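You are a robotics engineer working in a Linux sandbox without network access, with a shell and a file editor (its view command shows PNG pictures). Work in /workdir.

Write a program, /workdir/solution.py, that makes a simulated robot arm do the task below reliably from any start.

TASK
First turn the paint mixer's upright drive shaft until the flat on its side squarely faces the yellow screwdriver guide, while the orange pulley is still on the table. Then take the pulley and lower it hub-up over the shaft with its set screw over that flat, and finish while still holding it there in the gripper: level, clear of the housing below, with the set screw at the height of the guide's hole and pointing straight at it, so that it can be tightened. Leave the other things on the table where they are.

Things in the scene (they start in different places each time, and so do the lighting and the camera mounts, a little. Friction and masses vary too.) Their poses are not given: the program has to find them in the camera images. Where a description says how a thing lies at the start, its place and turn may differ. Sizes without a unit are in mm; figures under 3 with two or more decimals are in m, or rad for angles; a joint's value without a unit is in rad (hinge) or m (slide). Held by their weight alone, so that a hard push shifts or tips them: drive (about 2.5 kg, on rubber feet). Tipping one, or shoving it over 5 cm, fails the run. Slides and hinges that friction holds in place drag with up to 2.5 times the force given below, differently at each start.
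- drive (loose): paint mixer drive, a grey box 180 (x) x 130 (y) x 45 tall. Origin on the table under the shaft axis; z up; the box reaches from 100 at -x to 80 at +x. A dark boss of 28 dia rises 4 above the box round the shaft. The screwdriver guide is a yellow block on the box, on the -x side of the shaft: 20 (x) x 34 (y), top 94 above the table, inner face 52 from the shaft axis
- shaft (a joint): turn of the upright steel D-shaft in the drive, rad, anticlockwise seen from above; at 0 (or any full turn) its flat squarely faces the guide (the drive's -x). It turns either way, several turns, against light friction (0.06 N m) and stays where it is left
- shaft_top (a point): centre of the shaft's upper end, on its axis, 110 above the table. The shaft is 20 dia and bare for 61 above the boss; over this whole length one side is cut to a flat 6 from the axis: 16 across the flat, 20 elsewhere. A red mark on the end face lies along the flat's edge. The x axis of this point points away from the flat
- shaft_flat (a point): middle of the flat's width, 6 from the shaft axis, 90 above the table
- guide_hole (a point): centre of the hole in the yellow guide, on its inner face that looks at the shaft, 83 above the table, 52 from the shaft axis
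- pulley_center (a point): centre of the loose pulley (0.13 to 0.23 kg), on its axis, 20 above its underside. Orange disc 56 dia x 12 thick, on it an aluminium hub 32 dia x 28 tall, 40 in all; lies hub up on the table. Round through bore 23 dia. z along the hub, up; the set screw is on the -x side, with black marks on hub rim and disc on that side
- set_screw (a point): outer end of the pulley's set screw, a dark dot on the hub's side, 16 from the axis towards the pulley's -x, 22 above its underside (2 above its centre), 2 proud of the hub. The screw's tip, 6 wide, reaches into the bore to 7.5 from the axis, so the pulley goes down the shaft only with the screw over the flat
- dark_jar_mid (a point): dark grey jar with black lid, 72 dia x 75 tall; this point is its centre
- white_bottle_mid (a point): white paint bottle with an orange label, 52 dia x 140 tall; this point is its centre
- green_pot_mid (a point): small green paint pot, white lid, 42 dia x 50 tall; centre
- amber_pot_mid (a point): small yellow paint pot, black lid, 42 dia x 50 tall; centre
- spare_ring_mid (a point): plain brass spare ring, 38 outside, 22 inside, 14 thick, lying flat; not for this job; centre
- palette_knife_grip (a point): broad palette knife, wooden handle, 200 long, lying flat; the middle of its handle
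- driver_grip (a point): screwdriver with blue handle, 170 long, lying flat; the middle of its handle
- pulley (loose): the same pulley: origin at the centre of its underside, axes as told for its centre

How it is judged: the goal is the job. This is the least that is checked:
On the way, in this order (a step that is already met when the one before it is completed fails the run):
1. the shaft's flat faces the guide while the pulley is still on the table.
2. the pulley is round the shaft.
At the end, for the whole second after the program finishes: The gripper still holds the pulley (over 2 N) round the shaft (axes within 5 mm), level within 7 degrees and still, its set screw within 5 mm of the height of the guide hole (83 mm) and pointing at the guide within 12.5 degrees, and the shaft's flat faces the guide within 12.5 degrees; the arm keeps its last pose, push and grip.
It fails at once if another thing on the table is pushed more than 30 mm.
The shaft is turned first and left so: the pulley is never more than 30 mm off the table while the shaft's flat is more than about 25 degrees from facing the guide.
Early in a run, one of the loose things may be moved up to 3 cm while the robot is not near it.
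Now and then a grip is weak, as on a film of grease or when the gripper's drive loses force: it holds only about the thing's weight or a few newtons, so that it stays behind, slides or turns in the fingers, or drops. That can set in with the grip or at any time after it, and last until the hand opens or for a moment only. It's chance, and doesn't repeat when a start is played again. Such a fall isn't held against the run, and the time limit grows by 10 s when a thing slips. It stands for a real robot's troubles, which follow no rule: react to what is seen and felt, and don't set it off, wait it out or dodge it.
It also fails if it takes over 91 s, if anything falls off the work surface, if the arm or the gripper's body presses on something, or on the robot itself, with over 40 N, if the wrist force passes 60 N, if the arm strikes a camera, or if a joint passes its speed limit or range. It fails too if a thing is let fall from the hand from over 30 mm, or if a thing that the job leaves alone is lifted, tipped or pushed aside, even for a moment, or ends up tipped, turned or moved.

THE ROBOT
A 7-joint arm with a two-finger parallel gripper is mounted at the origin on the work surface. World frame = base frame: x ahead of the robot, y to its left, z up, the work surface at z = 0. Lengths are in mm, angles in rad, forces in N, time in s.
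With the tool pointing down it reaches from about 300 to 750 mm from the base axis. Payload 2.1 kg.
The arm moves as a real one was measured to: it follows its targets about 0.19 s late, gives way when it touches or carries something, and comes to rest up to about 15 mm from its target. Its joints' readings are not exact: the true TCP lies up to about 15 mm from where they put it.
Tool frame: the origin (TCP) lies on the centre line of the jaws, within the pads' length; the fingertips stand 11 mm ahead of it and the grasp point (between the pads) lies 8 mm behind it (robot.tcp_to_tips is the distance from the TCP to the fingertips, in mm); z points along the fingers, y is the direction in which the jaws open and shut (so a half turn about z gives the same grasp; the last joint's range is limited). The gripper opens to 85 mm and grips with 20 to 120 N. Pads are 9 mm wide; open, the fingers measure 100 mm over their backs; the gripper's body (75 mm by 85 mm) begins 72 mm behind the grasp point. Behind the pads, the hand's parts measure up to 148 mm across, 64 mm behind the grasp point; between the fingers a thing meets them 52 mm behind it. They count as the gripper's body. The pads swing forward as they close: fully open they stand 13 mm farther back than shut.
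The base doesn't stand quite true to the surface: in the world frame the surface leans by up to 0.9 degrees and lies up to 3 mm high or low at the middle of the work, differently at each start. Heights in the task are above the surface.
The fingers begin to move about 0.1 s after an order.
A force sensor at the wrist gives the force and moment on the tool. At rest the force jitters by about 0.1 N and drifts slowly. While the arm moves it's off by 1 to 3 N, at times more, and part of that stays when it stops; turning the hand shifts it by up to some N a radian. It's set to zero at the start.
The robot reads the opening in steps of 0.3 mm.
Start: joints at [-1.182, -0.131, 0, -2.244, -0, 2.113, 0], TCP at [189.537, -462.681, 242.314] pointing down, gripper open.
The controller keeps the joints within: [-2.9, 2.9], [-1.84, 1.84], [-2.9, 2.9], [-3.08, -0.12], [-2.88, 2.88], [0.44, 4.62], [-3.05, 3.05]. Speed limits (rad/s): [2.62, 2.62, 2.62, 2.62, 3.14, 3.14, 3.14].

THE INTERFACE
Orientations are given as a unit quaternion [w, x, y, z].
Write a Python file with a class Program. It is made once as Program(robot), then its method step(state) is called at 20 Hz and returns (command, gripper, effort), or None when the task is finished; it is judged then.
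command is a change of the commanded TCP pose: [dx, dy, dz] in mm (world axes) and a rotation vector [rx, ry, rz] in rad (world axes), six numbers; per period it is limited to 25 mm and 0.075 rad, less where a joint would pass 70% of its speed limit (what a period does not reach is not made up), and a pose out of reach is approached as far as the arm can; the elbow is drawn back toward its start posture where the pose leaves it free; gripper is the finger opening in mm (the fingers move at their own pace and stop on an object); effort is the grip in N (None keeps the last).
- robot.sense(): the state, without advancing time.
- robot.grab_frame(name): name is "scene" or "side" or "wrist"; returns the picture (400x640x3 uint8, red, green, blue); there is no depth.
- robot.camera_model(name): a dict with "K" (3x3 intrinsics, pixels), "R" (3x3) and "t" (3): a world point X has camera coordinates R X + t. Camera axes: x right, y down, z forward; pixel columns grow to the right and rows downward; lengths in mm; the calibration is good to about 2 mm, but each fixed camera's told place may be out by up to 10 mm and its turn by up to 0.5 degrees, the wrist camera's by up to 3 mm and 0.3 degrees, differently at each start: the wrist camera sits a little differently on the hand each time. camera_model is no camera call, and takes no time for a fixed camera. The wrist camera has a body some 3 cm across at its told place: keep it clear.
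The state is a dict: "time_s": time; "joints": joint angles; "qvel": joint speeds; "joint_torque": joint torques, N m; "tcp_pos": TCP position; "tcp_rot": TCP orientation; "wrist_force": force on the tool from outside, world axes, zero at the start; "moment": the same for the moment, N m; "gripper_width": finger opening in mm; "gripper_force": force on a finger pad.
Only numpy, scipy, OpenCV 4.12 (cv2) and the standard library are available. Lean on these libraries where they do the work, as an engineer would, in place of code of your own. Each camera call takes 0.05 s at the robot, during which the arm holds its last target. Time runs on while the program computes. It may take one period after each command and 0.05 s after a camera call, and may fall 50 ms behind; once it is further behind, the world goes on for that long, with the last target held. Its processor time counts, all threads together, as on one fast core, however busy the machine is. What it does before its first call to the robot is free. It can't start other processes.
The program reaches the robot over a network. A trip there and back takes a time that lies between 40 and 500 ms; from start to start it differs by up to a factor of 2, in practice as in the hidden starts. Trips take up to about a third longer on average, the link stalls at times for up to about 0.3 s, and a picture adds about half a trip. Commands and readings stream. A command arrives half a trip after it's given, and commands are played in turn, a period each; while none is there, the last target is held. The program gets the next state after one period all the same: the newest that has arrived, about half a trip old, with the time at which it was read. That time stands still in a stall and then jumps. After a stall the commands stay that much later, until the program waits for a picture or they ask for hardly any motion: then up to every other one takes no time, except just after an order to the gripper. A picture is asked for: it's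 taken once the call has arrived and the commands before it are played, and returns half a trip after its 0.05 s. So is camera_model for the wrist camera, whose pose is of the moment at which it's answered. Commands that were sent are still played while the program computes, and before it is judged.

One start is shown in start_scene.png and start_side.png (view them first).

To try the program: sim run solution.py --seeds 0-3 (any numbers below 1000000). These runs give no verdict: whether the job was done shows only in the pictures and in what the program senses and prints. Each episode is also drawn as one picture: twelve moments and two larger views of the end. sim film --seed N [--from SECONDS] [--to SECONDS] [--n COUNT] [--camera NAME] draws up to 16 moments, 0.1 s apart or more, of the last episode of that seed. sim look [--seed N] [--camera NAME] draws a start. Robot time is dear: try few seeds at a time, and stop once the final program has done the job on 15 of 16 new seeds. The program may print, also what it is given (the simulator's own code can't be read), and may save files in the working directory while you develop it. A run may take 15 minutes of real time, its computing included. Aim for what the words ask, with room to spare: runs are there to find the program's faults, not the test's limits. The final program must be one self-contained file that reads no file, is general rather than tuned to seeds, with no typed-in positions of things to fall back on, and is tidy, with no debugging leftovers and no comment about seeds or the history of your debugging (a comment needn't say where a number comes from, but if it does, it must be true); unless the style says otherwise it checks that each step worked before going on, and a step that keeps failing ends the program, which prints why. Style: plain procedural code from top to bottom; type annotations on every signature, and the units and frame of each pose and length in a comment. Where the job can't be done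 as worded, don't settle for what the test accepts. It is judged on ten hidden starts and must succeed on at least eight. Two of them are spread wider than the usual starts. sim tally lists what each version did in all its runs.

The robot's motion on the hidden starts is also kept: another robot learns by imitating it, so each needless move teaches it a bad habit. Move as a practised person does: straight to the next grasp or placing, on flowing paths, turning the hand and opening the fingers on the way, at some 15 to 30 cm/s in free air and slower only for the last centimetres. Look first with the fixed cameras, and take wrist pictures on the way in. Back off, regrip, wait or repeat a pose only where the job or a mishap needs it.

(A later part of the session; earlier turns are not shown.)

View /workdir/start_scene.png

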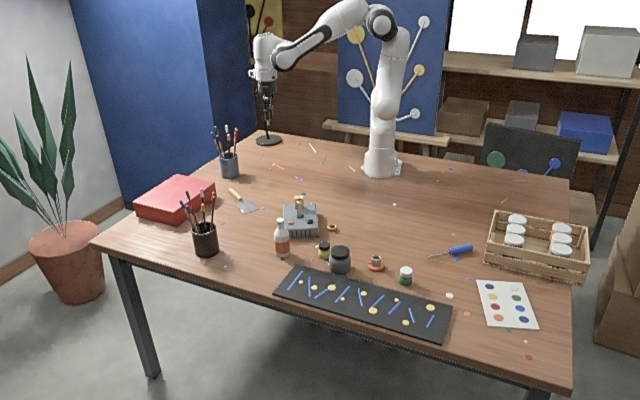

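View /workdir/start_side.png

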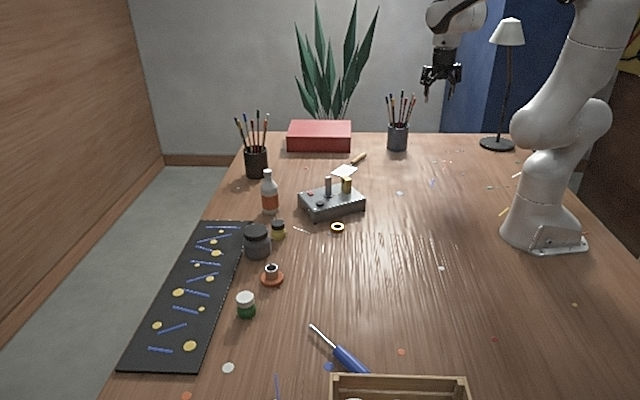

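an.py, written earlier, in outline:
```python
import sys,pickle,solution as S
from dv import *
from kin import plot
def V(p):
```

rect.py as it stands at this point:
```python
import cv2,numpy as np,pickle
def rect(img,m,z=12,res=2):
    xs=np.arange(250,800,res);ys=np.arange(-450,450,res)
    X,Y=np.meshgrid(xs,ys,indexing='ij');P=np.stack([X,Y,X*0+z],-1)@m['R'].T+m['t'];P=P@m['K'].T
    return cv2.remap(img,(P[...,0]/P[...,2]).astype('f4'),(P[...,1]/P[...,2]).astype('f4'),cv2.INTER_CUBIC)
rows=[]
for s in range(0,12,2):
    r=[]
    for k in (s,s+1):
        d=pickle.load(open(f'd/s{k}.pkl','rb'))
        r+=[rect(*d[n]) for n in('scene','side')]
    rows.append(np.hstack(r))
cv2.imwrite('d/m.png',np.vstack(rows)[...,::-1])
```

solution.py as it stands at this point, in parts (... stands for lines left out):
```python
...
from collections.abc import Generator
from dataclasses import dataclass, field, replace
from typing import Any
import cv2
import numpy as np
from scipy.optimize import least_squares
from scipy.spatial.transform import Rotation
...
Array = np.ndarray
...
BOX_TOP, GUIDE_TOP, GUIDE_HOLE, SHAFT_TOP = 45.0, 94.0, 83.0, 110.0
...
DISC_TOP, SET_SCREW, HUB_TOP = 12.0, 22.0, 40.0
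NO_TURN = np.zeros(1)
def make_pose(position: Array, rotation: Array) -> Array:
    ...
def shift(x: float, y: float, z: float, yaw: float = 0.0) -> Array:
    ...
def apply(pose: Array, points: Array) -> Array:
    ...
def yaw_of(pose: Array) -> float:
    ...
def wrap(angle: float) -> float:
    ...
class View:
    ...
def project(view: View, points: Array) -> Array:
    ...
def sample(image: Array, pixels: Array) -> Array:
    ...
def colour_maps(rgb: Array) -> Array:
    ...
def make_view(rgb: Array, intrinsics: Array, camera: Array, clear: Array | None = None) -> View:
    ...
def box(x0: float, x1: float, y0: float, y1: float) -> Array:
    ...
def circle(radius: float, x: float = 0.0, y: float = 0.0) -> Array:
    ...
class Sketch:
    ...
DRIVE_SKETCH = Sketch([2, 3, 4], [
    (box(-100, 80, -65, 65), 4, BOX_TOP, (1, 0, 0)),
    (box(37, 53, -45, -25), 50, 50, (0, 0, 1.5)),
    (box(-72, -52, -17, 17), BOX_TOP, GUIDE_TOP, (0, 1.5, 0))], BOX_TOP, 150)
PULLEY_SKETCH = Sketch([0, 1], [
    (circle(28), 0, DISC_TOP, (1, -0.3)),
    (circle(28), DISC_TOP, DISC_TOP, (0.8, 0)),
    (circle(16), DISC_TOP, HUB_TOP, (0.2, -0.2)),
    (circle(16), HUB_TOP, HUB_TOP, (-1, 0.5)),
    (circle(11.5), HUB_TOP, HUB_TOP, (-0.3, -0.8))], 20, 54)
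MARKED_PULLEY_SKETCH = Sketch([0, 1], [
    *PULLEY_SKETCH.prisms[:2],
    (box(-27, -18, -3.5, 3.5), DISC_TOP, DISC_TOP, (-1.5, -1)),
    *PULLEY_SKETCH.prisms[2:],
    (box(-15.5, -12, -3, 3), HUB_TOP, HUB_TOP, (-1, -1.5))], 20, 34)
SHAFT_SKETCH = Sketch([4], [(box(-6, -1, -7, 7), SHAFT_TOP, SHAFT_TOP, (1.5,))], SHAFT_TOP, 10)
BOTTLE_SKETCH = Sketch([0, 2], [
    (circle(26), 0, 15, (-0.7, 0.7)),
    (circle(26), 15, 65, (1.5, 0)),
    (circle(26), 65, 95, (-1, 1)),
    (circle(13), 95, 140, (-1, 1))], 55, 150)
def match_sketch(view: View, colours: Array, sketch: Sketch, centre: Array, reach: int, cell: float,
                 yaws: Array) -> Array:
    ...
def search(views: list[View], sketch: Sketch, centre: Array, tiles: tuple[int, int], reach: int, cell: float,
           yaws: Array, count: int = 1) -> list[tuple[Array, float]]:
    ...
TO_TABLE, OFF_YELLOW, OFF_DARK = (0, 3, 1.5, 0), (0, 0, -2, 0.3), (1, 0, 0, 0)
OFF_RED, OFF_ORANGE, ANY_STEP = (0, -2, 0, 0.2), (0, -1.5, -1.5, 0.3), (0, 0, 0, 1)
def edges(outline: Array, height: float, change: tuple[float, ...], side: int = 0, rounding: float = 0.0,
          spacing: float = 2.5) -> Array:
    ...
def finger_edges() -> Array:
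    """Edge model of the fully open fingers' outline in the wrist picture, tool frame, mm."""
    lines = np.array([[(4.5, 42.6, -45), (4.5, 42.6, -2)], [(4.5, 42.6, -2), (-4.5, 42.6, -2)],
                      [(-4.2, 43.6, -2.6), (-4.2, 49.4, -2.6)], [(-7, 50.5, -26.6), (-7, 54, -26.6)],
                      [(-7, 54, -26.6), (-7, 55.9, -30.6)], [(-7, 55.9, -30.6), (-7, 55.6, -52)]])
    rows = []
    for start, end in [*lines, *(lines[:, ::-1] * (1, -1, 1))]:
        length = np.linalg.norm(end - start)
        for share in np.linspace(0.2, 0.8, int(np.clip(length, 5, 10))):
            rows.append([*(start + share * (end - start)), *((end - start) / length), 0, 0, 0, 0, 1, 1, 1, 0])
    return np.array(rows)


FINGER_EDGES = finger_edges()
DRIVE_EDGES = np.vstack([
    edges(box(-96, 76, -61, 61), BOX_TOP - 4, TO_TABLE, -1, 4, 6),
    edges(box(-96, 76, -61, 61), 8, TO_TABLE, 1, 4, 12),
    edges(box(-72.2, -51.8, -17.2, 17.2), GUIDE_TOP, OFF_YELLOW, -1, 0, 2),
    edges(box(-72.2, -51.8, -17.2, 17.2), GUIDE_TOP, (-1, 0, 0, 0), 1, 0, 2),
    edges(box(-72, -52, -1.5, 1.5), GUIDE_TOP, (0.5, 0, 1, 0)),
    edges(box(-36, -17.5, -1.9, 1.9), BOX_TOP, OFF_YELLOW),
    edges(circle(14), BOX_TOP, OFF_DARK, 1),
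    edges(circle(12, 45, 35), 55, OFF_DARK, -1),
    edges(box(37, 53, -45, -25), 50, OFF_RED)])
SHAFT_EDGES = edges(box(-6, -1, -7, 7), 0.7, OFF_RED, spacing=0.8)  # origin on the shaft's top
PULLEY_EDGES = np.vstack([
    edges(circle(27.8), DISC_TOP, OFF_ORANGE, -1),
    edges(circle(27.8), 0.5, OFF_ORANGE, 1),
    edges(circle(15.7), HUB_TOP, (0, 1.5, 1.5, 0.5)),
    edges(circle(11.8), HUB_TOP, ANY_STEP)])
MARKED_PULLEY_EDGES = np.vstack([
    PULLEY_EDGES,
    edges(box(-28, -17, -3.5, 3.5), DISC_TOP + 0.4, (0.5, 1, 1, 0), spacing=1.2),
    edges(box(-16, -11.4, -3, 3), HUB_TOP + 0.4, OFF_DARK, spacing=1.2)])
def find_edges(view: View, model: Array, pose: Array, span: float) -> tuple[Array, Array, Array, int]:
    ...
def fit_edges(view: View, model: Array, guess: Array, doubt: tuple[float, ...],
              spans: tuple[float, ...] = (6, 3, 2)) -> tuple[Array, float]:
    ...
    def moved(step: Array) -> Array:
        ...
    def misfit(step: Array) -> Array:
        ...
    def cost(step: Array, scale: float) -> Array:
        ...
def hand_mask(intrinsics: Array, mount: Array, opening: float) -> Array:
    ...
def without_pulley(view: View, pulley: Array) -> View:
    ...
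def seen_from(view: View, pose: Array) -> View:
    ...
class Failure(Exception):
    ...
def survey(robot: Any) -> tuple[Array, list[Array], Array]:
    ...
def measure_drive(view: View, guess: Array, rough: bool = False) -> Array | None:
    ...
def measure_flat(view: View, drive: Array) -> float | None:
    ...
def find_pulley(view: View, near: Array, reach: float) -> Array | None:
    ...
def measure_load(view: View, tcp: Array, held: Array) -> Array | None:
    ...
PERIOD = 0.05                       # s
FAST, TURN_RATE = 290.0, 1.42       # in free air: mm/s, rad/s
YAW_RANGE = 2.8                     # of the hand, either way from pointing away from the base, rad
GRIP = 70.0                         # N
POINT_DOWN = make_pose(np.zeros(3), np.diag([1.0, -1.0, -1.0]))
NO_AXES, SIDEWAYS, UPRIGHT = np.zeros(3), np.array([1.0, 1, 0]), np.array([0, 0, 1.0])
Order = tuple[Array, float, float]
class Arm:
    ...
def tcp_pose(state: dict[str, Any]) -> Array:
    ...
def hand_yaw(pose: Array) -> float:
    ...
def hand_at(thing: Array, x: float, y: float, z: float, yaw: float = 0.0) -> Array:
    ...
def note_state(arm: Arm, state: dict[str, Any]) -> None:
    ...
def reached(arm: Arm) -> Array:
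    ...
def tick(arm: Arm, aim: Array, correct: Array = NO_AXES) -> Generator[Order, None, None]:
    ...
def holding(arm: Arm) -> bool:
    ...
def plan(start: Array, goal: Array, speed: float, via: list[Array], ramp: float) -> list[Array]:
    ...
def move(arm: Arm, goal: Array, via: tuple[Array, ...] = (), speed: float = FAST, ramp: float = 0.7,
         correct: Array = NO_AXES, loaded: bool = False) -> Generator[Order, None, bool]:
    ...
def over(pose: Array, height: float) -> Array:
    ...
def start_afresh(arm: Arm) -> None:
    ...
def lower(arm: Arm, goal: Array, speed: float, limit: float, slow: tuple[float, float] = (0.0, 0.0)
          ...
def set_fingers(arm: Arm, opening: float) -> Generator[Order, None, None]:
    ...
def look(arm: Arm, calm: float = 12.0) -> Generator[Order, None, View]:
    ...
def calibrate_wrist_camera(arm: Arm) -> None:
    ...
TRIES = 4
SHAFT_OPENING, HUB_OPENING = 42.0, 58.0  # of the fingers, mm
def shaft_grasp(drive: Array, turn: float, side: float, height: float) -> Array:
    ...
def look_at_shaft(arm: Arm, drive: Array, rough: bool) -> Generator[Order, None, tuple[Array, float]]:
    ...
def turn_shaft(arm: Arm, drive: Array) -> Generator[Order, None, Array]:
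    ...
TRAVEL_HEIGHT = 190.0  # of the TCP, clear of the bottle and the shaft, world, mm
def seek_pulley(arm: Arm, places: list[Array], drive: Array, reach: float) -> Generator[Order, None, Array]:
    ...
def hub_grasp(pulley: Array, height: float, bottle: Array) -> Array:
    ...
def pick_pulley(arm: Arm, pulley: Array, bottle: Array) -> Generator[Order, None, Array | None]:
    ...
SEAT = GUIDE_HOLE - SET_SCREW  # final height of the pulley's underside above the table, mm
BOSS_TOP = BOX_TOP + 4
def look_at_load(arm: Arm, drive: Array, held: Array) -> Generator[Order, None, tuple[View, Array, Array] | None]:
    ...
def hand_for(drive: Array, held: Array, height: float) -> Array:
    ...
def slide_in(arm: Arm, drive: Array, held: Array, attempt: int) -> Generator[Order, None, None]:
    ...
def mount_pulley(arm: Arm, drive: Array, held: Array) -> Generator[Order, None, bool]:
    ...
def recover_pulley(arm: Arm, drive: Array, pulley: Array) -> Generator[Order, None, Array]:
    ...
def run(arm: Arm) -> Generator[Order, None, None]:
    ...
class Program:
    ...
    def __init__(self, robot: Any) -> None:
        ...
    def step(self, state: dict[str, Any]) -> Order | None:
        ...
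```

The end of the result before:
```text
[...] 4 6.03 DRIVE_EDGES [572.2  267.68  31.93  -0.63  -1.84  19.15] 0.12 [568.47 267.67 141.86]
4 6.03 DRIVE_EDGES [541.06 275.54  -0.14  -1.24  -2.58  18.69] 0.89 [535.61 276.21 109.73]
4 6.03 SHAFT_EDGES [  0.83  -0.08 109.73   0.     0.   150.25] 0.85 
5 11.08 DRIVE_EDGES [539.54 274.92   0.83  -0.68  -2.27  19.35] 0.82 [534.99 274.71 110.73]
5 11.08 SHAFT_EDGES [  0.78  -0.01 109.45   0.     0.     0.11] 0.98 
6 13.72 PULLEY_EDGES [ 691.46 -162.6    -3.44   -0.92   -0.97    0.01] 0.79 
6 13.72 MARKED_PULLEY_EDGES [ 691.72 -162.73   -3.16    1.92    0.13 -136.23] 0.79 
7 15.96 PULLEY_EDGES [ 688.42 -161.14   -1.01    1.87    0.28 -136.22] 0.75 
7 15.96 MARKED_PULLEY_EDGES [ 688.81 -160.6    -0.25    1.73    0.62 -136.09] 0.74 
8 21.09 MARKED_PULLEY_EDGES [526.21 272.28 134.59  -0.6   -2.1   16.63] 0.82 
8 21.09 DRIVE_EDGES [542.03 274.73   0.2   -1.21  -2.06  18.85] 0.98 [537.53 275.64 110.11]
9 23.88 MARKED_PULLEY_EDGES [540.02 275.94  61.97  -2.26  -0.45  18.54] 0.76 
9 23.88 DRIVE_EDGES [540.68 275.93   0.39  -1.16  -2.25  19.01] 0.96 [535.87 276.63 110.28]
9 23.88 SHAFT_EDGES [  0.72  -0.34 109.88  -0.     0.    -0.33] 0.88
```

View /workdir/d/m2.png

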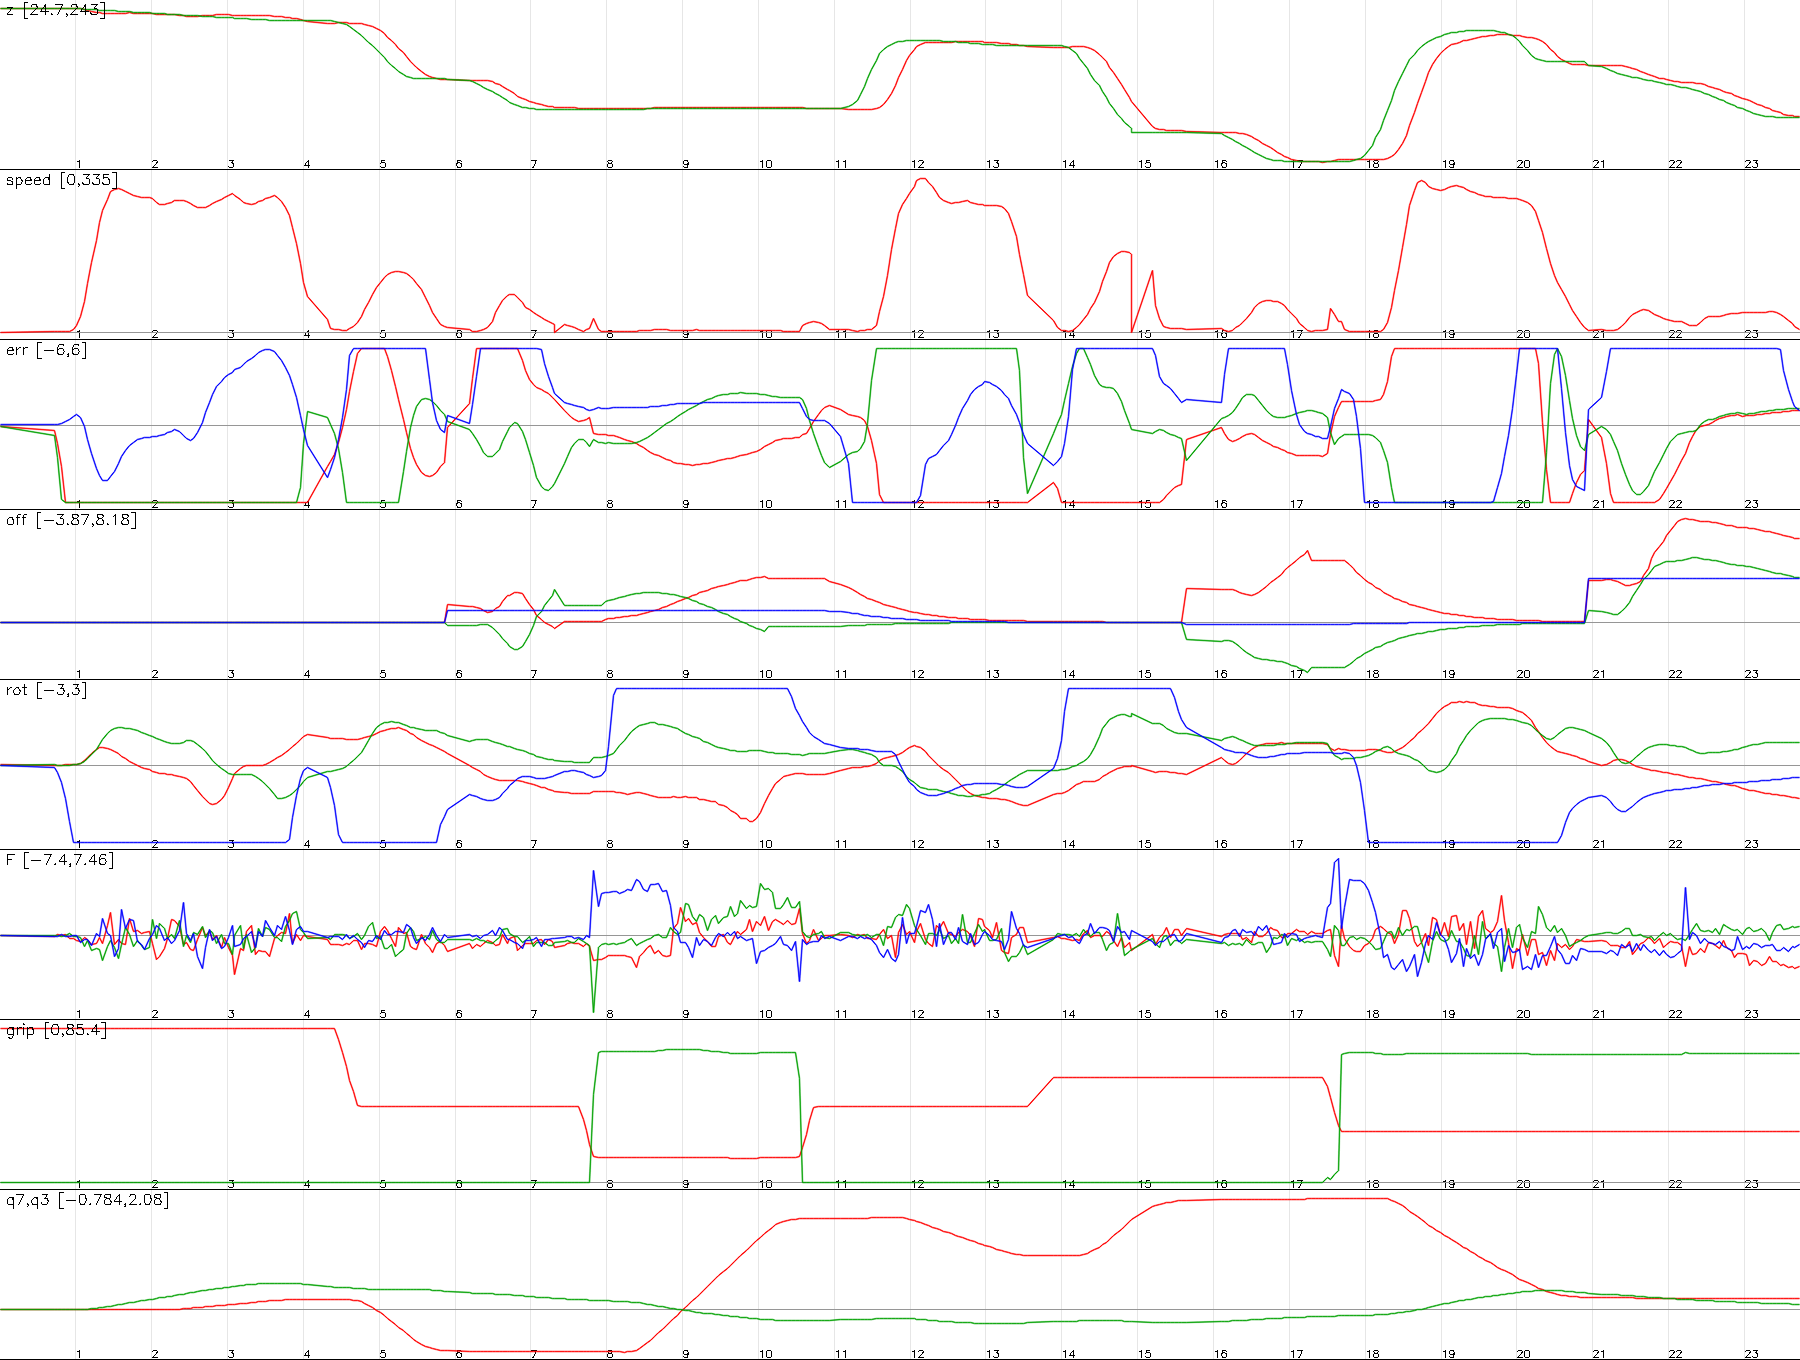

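```bash
cd /workdir; for s in 1 2 3; do cp d/r$s.pkl d/j$s.pkl; done; cat > c2.py <<'E'
from an import *
from scipy.optimize import least_squares
F=[]
for f in sys.argv[1:]:
    L=pickle.load(open(f'd/{f}.pkl','rb'));fits=L['fits']
    for k,(i,n,g,p,q,c) in enumerate(fits[:26]):
        if n[0]=='S' and q>.7:
            v=V(L['pics'][i]);D=fits[k-1][3]
            if fits[k-2][1][0]=='M' and fits[k-2][0]==i: vv=S.without_pulley(v,fits[k-2][3])
            else: vv=v
            F.append((v,vv,S.measure_drive(vv,D),S.yaw_of(p)))
def model(x):
    e=S.edges;b=S.box;r=x[0]
    return np.vstack([e(b(-100+r+x[1],80-r+x[2],-65+r-x[3],65-r+x[3]),45-r,S.TO_TABLE,-1,r,6.3),
     e(b(-72+x[4],-52+x[5],-17-x[6],17+x[6]),94,S.OFF_YELLOW,-1,0,2.1),e(b(-72+x[4],-52+x[5],-1.4,1.4),94,(.5,0,1,0),0,0,2.3),
     e(b(-36,-17.5,-1.8,1.8),45,S.OFF_YELLOW),e(S.circle(14)*(1+x[7]/14),45,S.OFF_DARK,1),e(S.circle(12,45+x[8],35+x[9]),55,S.OFF_DARK,-1),e(b(37+x[10],53+x[10],-45,-25),50,S.OFF_RED)])
x0=np.r_[4.,np.zeros(10)];obs=[]
for v,vv,p,t in F:
    m=model(x0);P,U,N,_=S.find_edges(vv,m,p,3);idx=[np.argmin(np.linalg.norm(m[:,:3]+(m[:,9:10]>0)*0-q,axis=1)+(abs(m[:,2]-q[2])>5)*99) for q in P]
    T=p@S.shift(0,0,110,t);P2,U2,N2,_=S.find_edges(v,S.SHAFT_EDGES,T@S.shift(0,0,0),3);obs.append((idx,U,N,S.apply(S.shift(0,0,110,t),P2),U2,N2))
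def res(z):
    m=model(z[:11]);R=[(z[:11]-x0)*.3]
    for k,((v,vv,p,t),(idx,U,N,P2,U2,N2)) in enumerate(zip(F,obs)):
        s=z[11+6*k:17+6*k];T=p@S.make_pose(s[:3],Rotation.from_rotvec(s[3:]/100).as_matrix());mm=m[idx]
        o=np.cross(mm[:,3:6],S.apply(np.linalg.inv(T),v.camera[:3,3])-mm[:,:3]);o/=np.linalg.norm(o,axis=1)[:,None]
        R+=[((S.project(v,S.apply(T,mm[:,:3]+mm[:,9:10]*o))-U)*N).sum(1),((S.project(v,S.apply(T,P2))-U2)*N2).sum(1)]
    return np.concatenate(R)
r=least_squares(res,np.r_[x0,np.zeros(6*len(F))],loss='cauchy',f_scale=.5,max_nfev=25);print(len(F),r.x[:11],np.median(abs(r.fun)),np.median(abs(res(np.r_[x0,np.zeros(6*len(F))]))));print(r.x[11:].reshape(-1,6).mean(0))
E
python3 c2.py k0 k1 j1 j2 j3
cat > hov.py <<'E'
from an import *
for f in sys.argv[1:]:
    L=pickle.load(open(f'd/{f}.pkl','rb'));t=np.array([s[0]['time_s'] for s in L['st']]);o=[]
    for P in L['pics'][4:]:
        k=np.searchsorted(t,P['st']['time_s']-.12)-1;sent=L['st'][k][2];e=P['st']['tcp_pos']-sent[:3,3];a=np.arctan2(sent[1,3],sent[0,3]);o.append((S.shift(0,0,0,-a)[:3,:3]@e).round(1))
    print(f,*o)
E
python3 hov.py k0 k1 j1 j2 j3 | cut -c1-150
```

View /workdir/pics/film_21_3.png

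```text
k0 [-4.4 -2.2 -3.2] [-3.  -1.6 -1.6] [-7.9 -8.2 -2.1] [-3.1 -1.8 -3.6] [-5.9 -1.9 -6.9] [-9.3 -4.6  5.8] [-0.  -6.5 15. ] [  9.7 -14.7   3. ] [ 12.  -
k1 [-1.4 -5.1 -1.9] [-2.1 -3.6 -2.9] [-4.5 -1.8 -0.9] [-7.  -9.  -2.4] [-1.4  2.5 -0.4] [-4.2  1.1 -6.3] [-4.  -1.4  5.6] [-2.6 -5.8 10.5] [ 10.2 -13.
j1 [-1.  -4.5  0.2] [-2.6 -3.  -0.4] [-4.5 -6.2 -3.3] [-1.8  2.6 -0.5] [-4.2  1.1 -3.5] [-6.7 -1.  -0.3] [-0.9 -0.8 -1.9]
j2 [-1.9  2.5 -0.1] [-2.8  2.4 -0.7] [-3.7  3.4 -3.4] [-2.4 -3.   0.5] [-6.  -0.6 -3.5] [-4.8 -0.2 -3.3]
j3 [-0.9  0.6 -1. ] [-2.9 -1.4 -1. ] [-5.2 -6.4 -3.4] [-3.   0.7  0.9] [-3.1  0.6 -2.7] [-5.9  0.5 -2.5]
Traceback (most recent call last):
  File "/workdir/c2.py", line 28, in <module>
    r=least_squares(res,np.r_[x0,np.zeros(6*len(F))],loss='cauchy',f_scale=.5,max_nfev=25);print(len(F),r.x[:11],np.median(abs(r.fun)),np.median(abs(res(np.r_[x0,np.zeros(6*len(F))]))));print(r.x[11:].reshape(-1,6).mean(0))
  File "/workdir/c2.py", line 24, in res
    s=z[11+6*k:17+6*k];T=p@S.make_pose(s[:3],Rotation.from_rotvec(s[3:]/100).as_matrix());mm=m[idx]
                                                                                             ~^^^^^
IndexError: index 280 is out of bounds for axis 0 with size 280
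```

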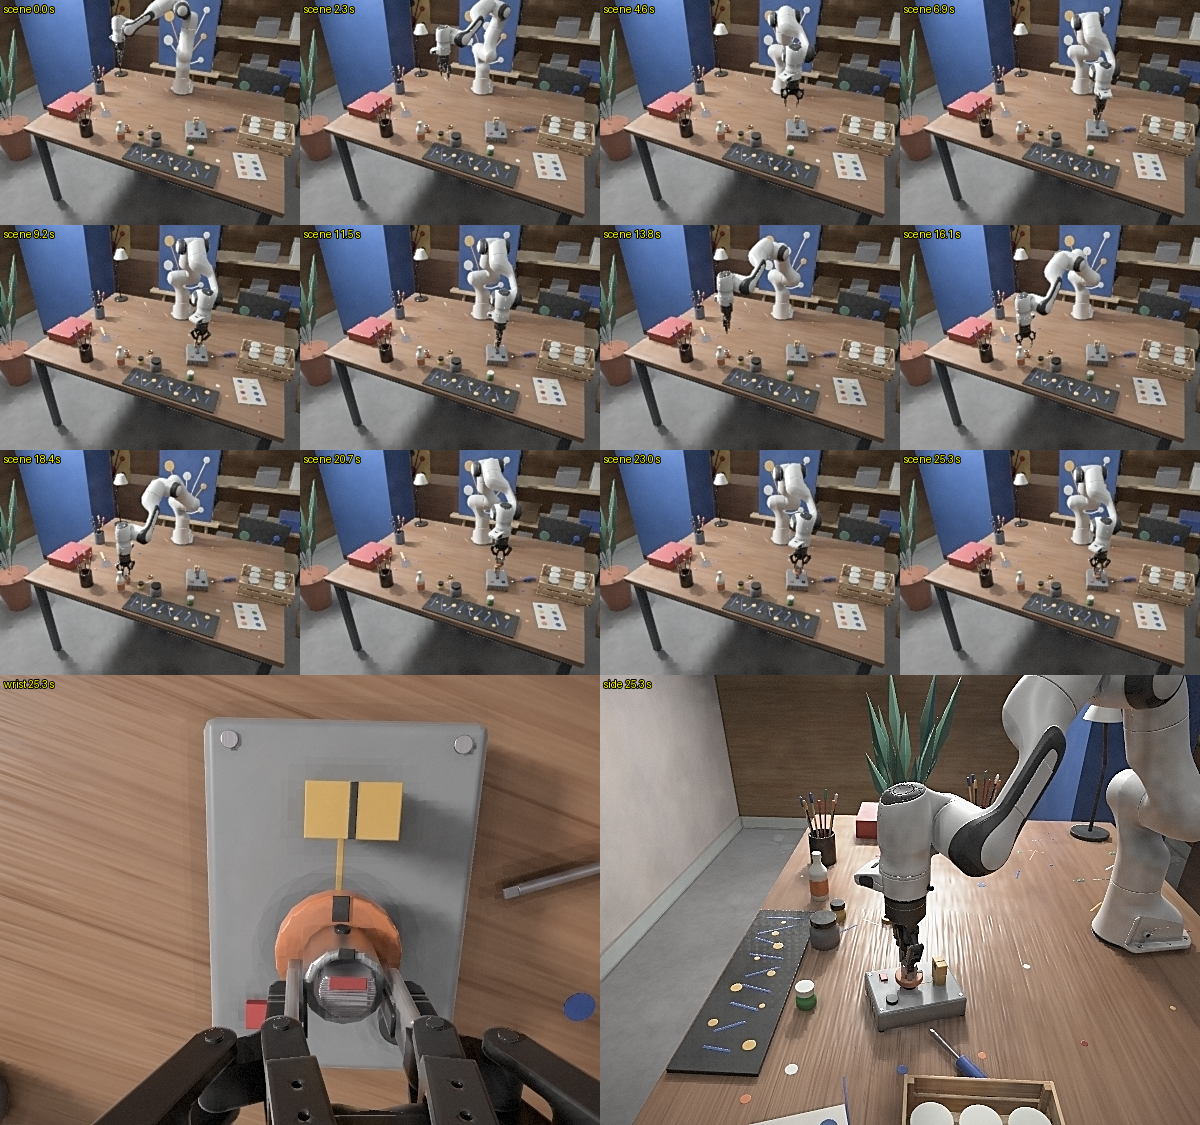

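```bash
cd /workdir; sed -i 's/r,6.3)/r,50)/; s/0,2.1)/0,6)/; s/0,0,2.3)/0,0,6)/' c2.py; sed -i 's/r,50)/r,14.9)/' c2.py; sed -i 's/^def model(x):/def model(x):\n    return model0(x0)+sum((model0(x0+e*1e-4)-model0(x0))*1e4*d for e,d in zip(np.eye(11),x-x0)) if 0 else M0+np.tensordot(x-x0,MJ,1)\ndef model0(x):/; s/^x0=np.r_\[4.,np.zeros(10)\];obs=\[\]/x0=np.r_[4.,np.zeros(10)];obs=[];M0=model0(x0);MJ=np.array([(model0(x0+e*1e-4)-M0)*1e4 for e in np.eye(11)])/; s/14.9)/6.3)/; s/0,6)/0,2.1)/g' c2.py; python3 c2.py k0 k1 j1 j2 j3
```

```text
17 [ 5.56 -0.33  0.31  0.13 -0.72 -0.55  0.17  0.11  0.2   0.61 -0.24] 0.1836521168614604 0.3066966555379793
[-0.1  -0.03  0.31  0.    0.76 -0.05]
```

```bash
cd /workdir; python3 - <<'E'
s=open('vis.py').read()
s=s.replace("edges(box(-96, 76, -61, 61), BOX_TOP - 4, TO_TABLE, -1, 4, 6)","edges(box(-94.8, 74.8, -59.6, 59.6), BOX_TOP - 5.5, TO_TABLE, -1, 5.5, 6)")
s=s.replace("edges(box(-96, 76, -61, 61), 8, TO_TABLE, 1, 4, 12)","edges(box(-94.8, 74.8, -59.6, 59.6), 8, TO_TABLE, 1, 5.5, 12)")
s=s.replace("box(-72.2, -51.8, -17.2, 17.2)","box(-72.7, -52.5, -17.2, 17.2)").replace("box(-72, -52, -1.5, 1.5)","box(-72.7, -52.5, -1.4, 1.4)").replace("-1.9, 1.9","-1.8, 1.8").replace("circle(12, 45, 35)","circle(12, 45.2, 35.5)")
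a=s.index("    lines = np.array([[(4.5");b=s.index("    rows = []\n    for start, end in [*lines")
s=s[:a]+'''    lines = np.array([[(4.5, 43.4, -45), (4.5, 43.4, -2)], [(4.5, 43.4, -2), (-4.5, 43.4, -2)],
                      [(-4.2, 44.4, -2.6), (-4.2, 50.3, -2.6)], [(-7, 51.5, -26.6), (-7, 55, -26.6)],
                      [(-7, 55, -26.6), (-7, 57, -30.6)], [(-7, 57, -30.6), (-7, 56.8, -52)]])
'''+s[b:]
open('vis.py','w').write(s)
E
cat vis.py mot.py > solution.py; cat > e.py <<'E'
from an import *
for k in range(12):
    d=pickle.load(open(f'd/s{k}.pkl','rb'));im,m=d['wrist'];told=np.linalg.inv(S.make_pose(m['t'],m['R'])@S.tcp_pose(d['st']))
    p,q=S.fit_edges(S.make_view(im,m['K'],told),S.FINGER_EDGES,np.eye(4),(3,3,2,.002,.002,.002),(12,6,3,2));print(p[:3,3],round(q,2),end=';')
print()
for f in sys.argv[1:]:
    L=pickle.load(open(f'd/{f}.pkl','rb'));P=L['pics'][2];p,q=S.fit_edges(S.make_view(P['rgb'],P['K'],P['cam']),S.FINGER_EDGES,np.eye(4),(3,3,2,.002,.002,.002),(12,6,3,2));M=np.linalg.inv(p)@P['cam'];last=None
    for i,n,g,p,q,c in L['fits'][:22]:
        P=L['pics'][i]
        if n[0]=='M':last=(i,p)
        if n[0]=='D' and q>.6 and i>3:
            v=V(P);v=S.without_pulley(v,last[1]) if last and last[0]==i else v
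            D=S.measure_drive(v,p);W=P['cam']@np.linalg.inv(P['mount'])@M@np.linalg.inv(P['cam']);print(f,i,round(np.degrees(S.yaw_of(S.tcp_pose(P['st']))-S.yaw_of(D))),(S.shift(0,0,0,-round(S.yaw_of(L['fits'][1][3]),2))@W@D@(0,0,110,1))[:3],show(D)[3:],show(np.linalg.inv(D)@last[1])[:3] if last and last[0]==i else '')
E
python3 e.py k0 j1 j2 j3
```

```text
[ 1.86 -1.61 -1.13] 0.86;[ 1.43  1.3  -0.82] 0.72;[ 2.51 -1.05  0.53] 0.88;[ 0.1  -0.69 -0.82] 0.88;[-0.38 -0.69  2.58] 0.91;[-1.93 -1.44  1.25] 0.92;[ 0.33 -1.38 -2.05] 0.81;[ 0.24  0.15 -0.4 ] 0.89;[ 0.98  0.46 -0.6 ] 0.95;[ 0.12 -1.93 -0.75] 0.89;[2.   1.31 1.65] 0.94;[ 2.55 -1.61  0.93] 0.82;
k0 4 30 [647.36 242.25 118.86] [-1.14 -1.68  4.1 ] 
k0 5 -91 [646.03 243.44 120.75] [-0.24 -0.97  4.51] 
k0 8 0 [647.8  241.17 119.45] [-0.89 -1.64  4.17] [-10.21  -5.62 133.72]
k0 9 1 [647.16 242.01 119.37] [-0.62 -1.48  4.07] [  1.42  -2.25 110.21]
k0 10 1 [646.27 242.37 119.76] [-0.7  -1.42  4.14] [ 1.09 -1.1  97.39]
j1 4 -42 [623.54 -25.41 113.41] [-0.7  -0.13 26.37] 
j1 5 -91 [623.07 -24.1  114.31] [-0.77 -0.22 26.66] 
j1 8 0 [623.98 -26.11 113.09] [-0.98 -0.11 26.21] [ -7.01   1.13 133.75]
j2 4 -46 [ 548.44 -129.03  109.33] [ -0.39  -0.59 -22.76] 
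j2 5 91 [ 548.   -128.2   110.09] [ -0.62  -0.76 -23.26] 
j2 8 0 [ 548.96 -128.41  109.76] [ -0.58  -0.1  -22.81] [-12.72   3.81 133.11]
j2 9 1 [ 548.27 -127.64  110.42] [ -0.57  -0.73 -22.71] [ 1.41 -0.47 60.4 ]
j3 4 58 [596.5   86.02 112.73] [-0.94 -2.03 18.83] 
j3 5 -92 [595.72  88.63 113.85] [-1.07 -1.76 19.3 ] 
j3 8 0 [596.83  86.28 113.59] [-1.15 -1.86 18.85] [-11.55   0.05 134.2 ]
j3 9 1 [595.73  87.78 113.73] [-1.13 -1.93 19.02] [ 1.42 -1.   60.96]
```

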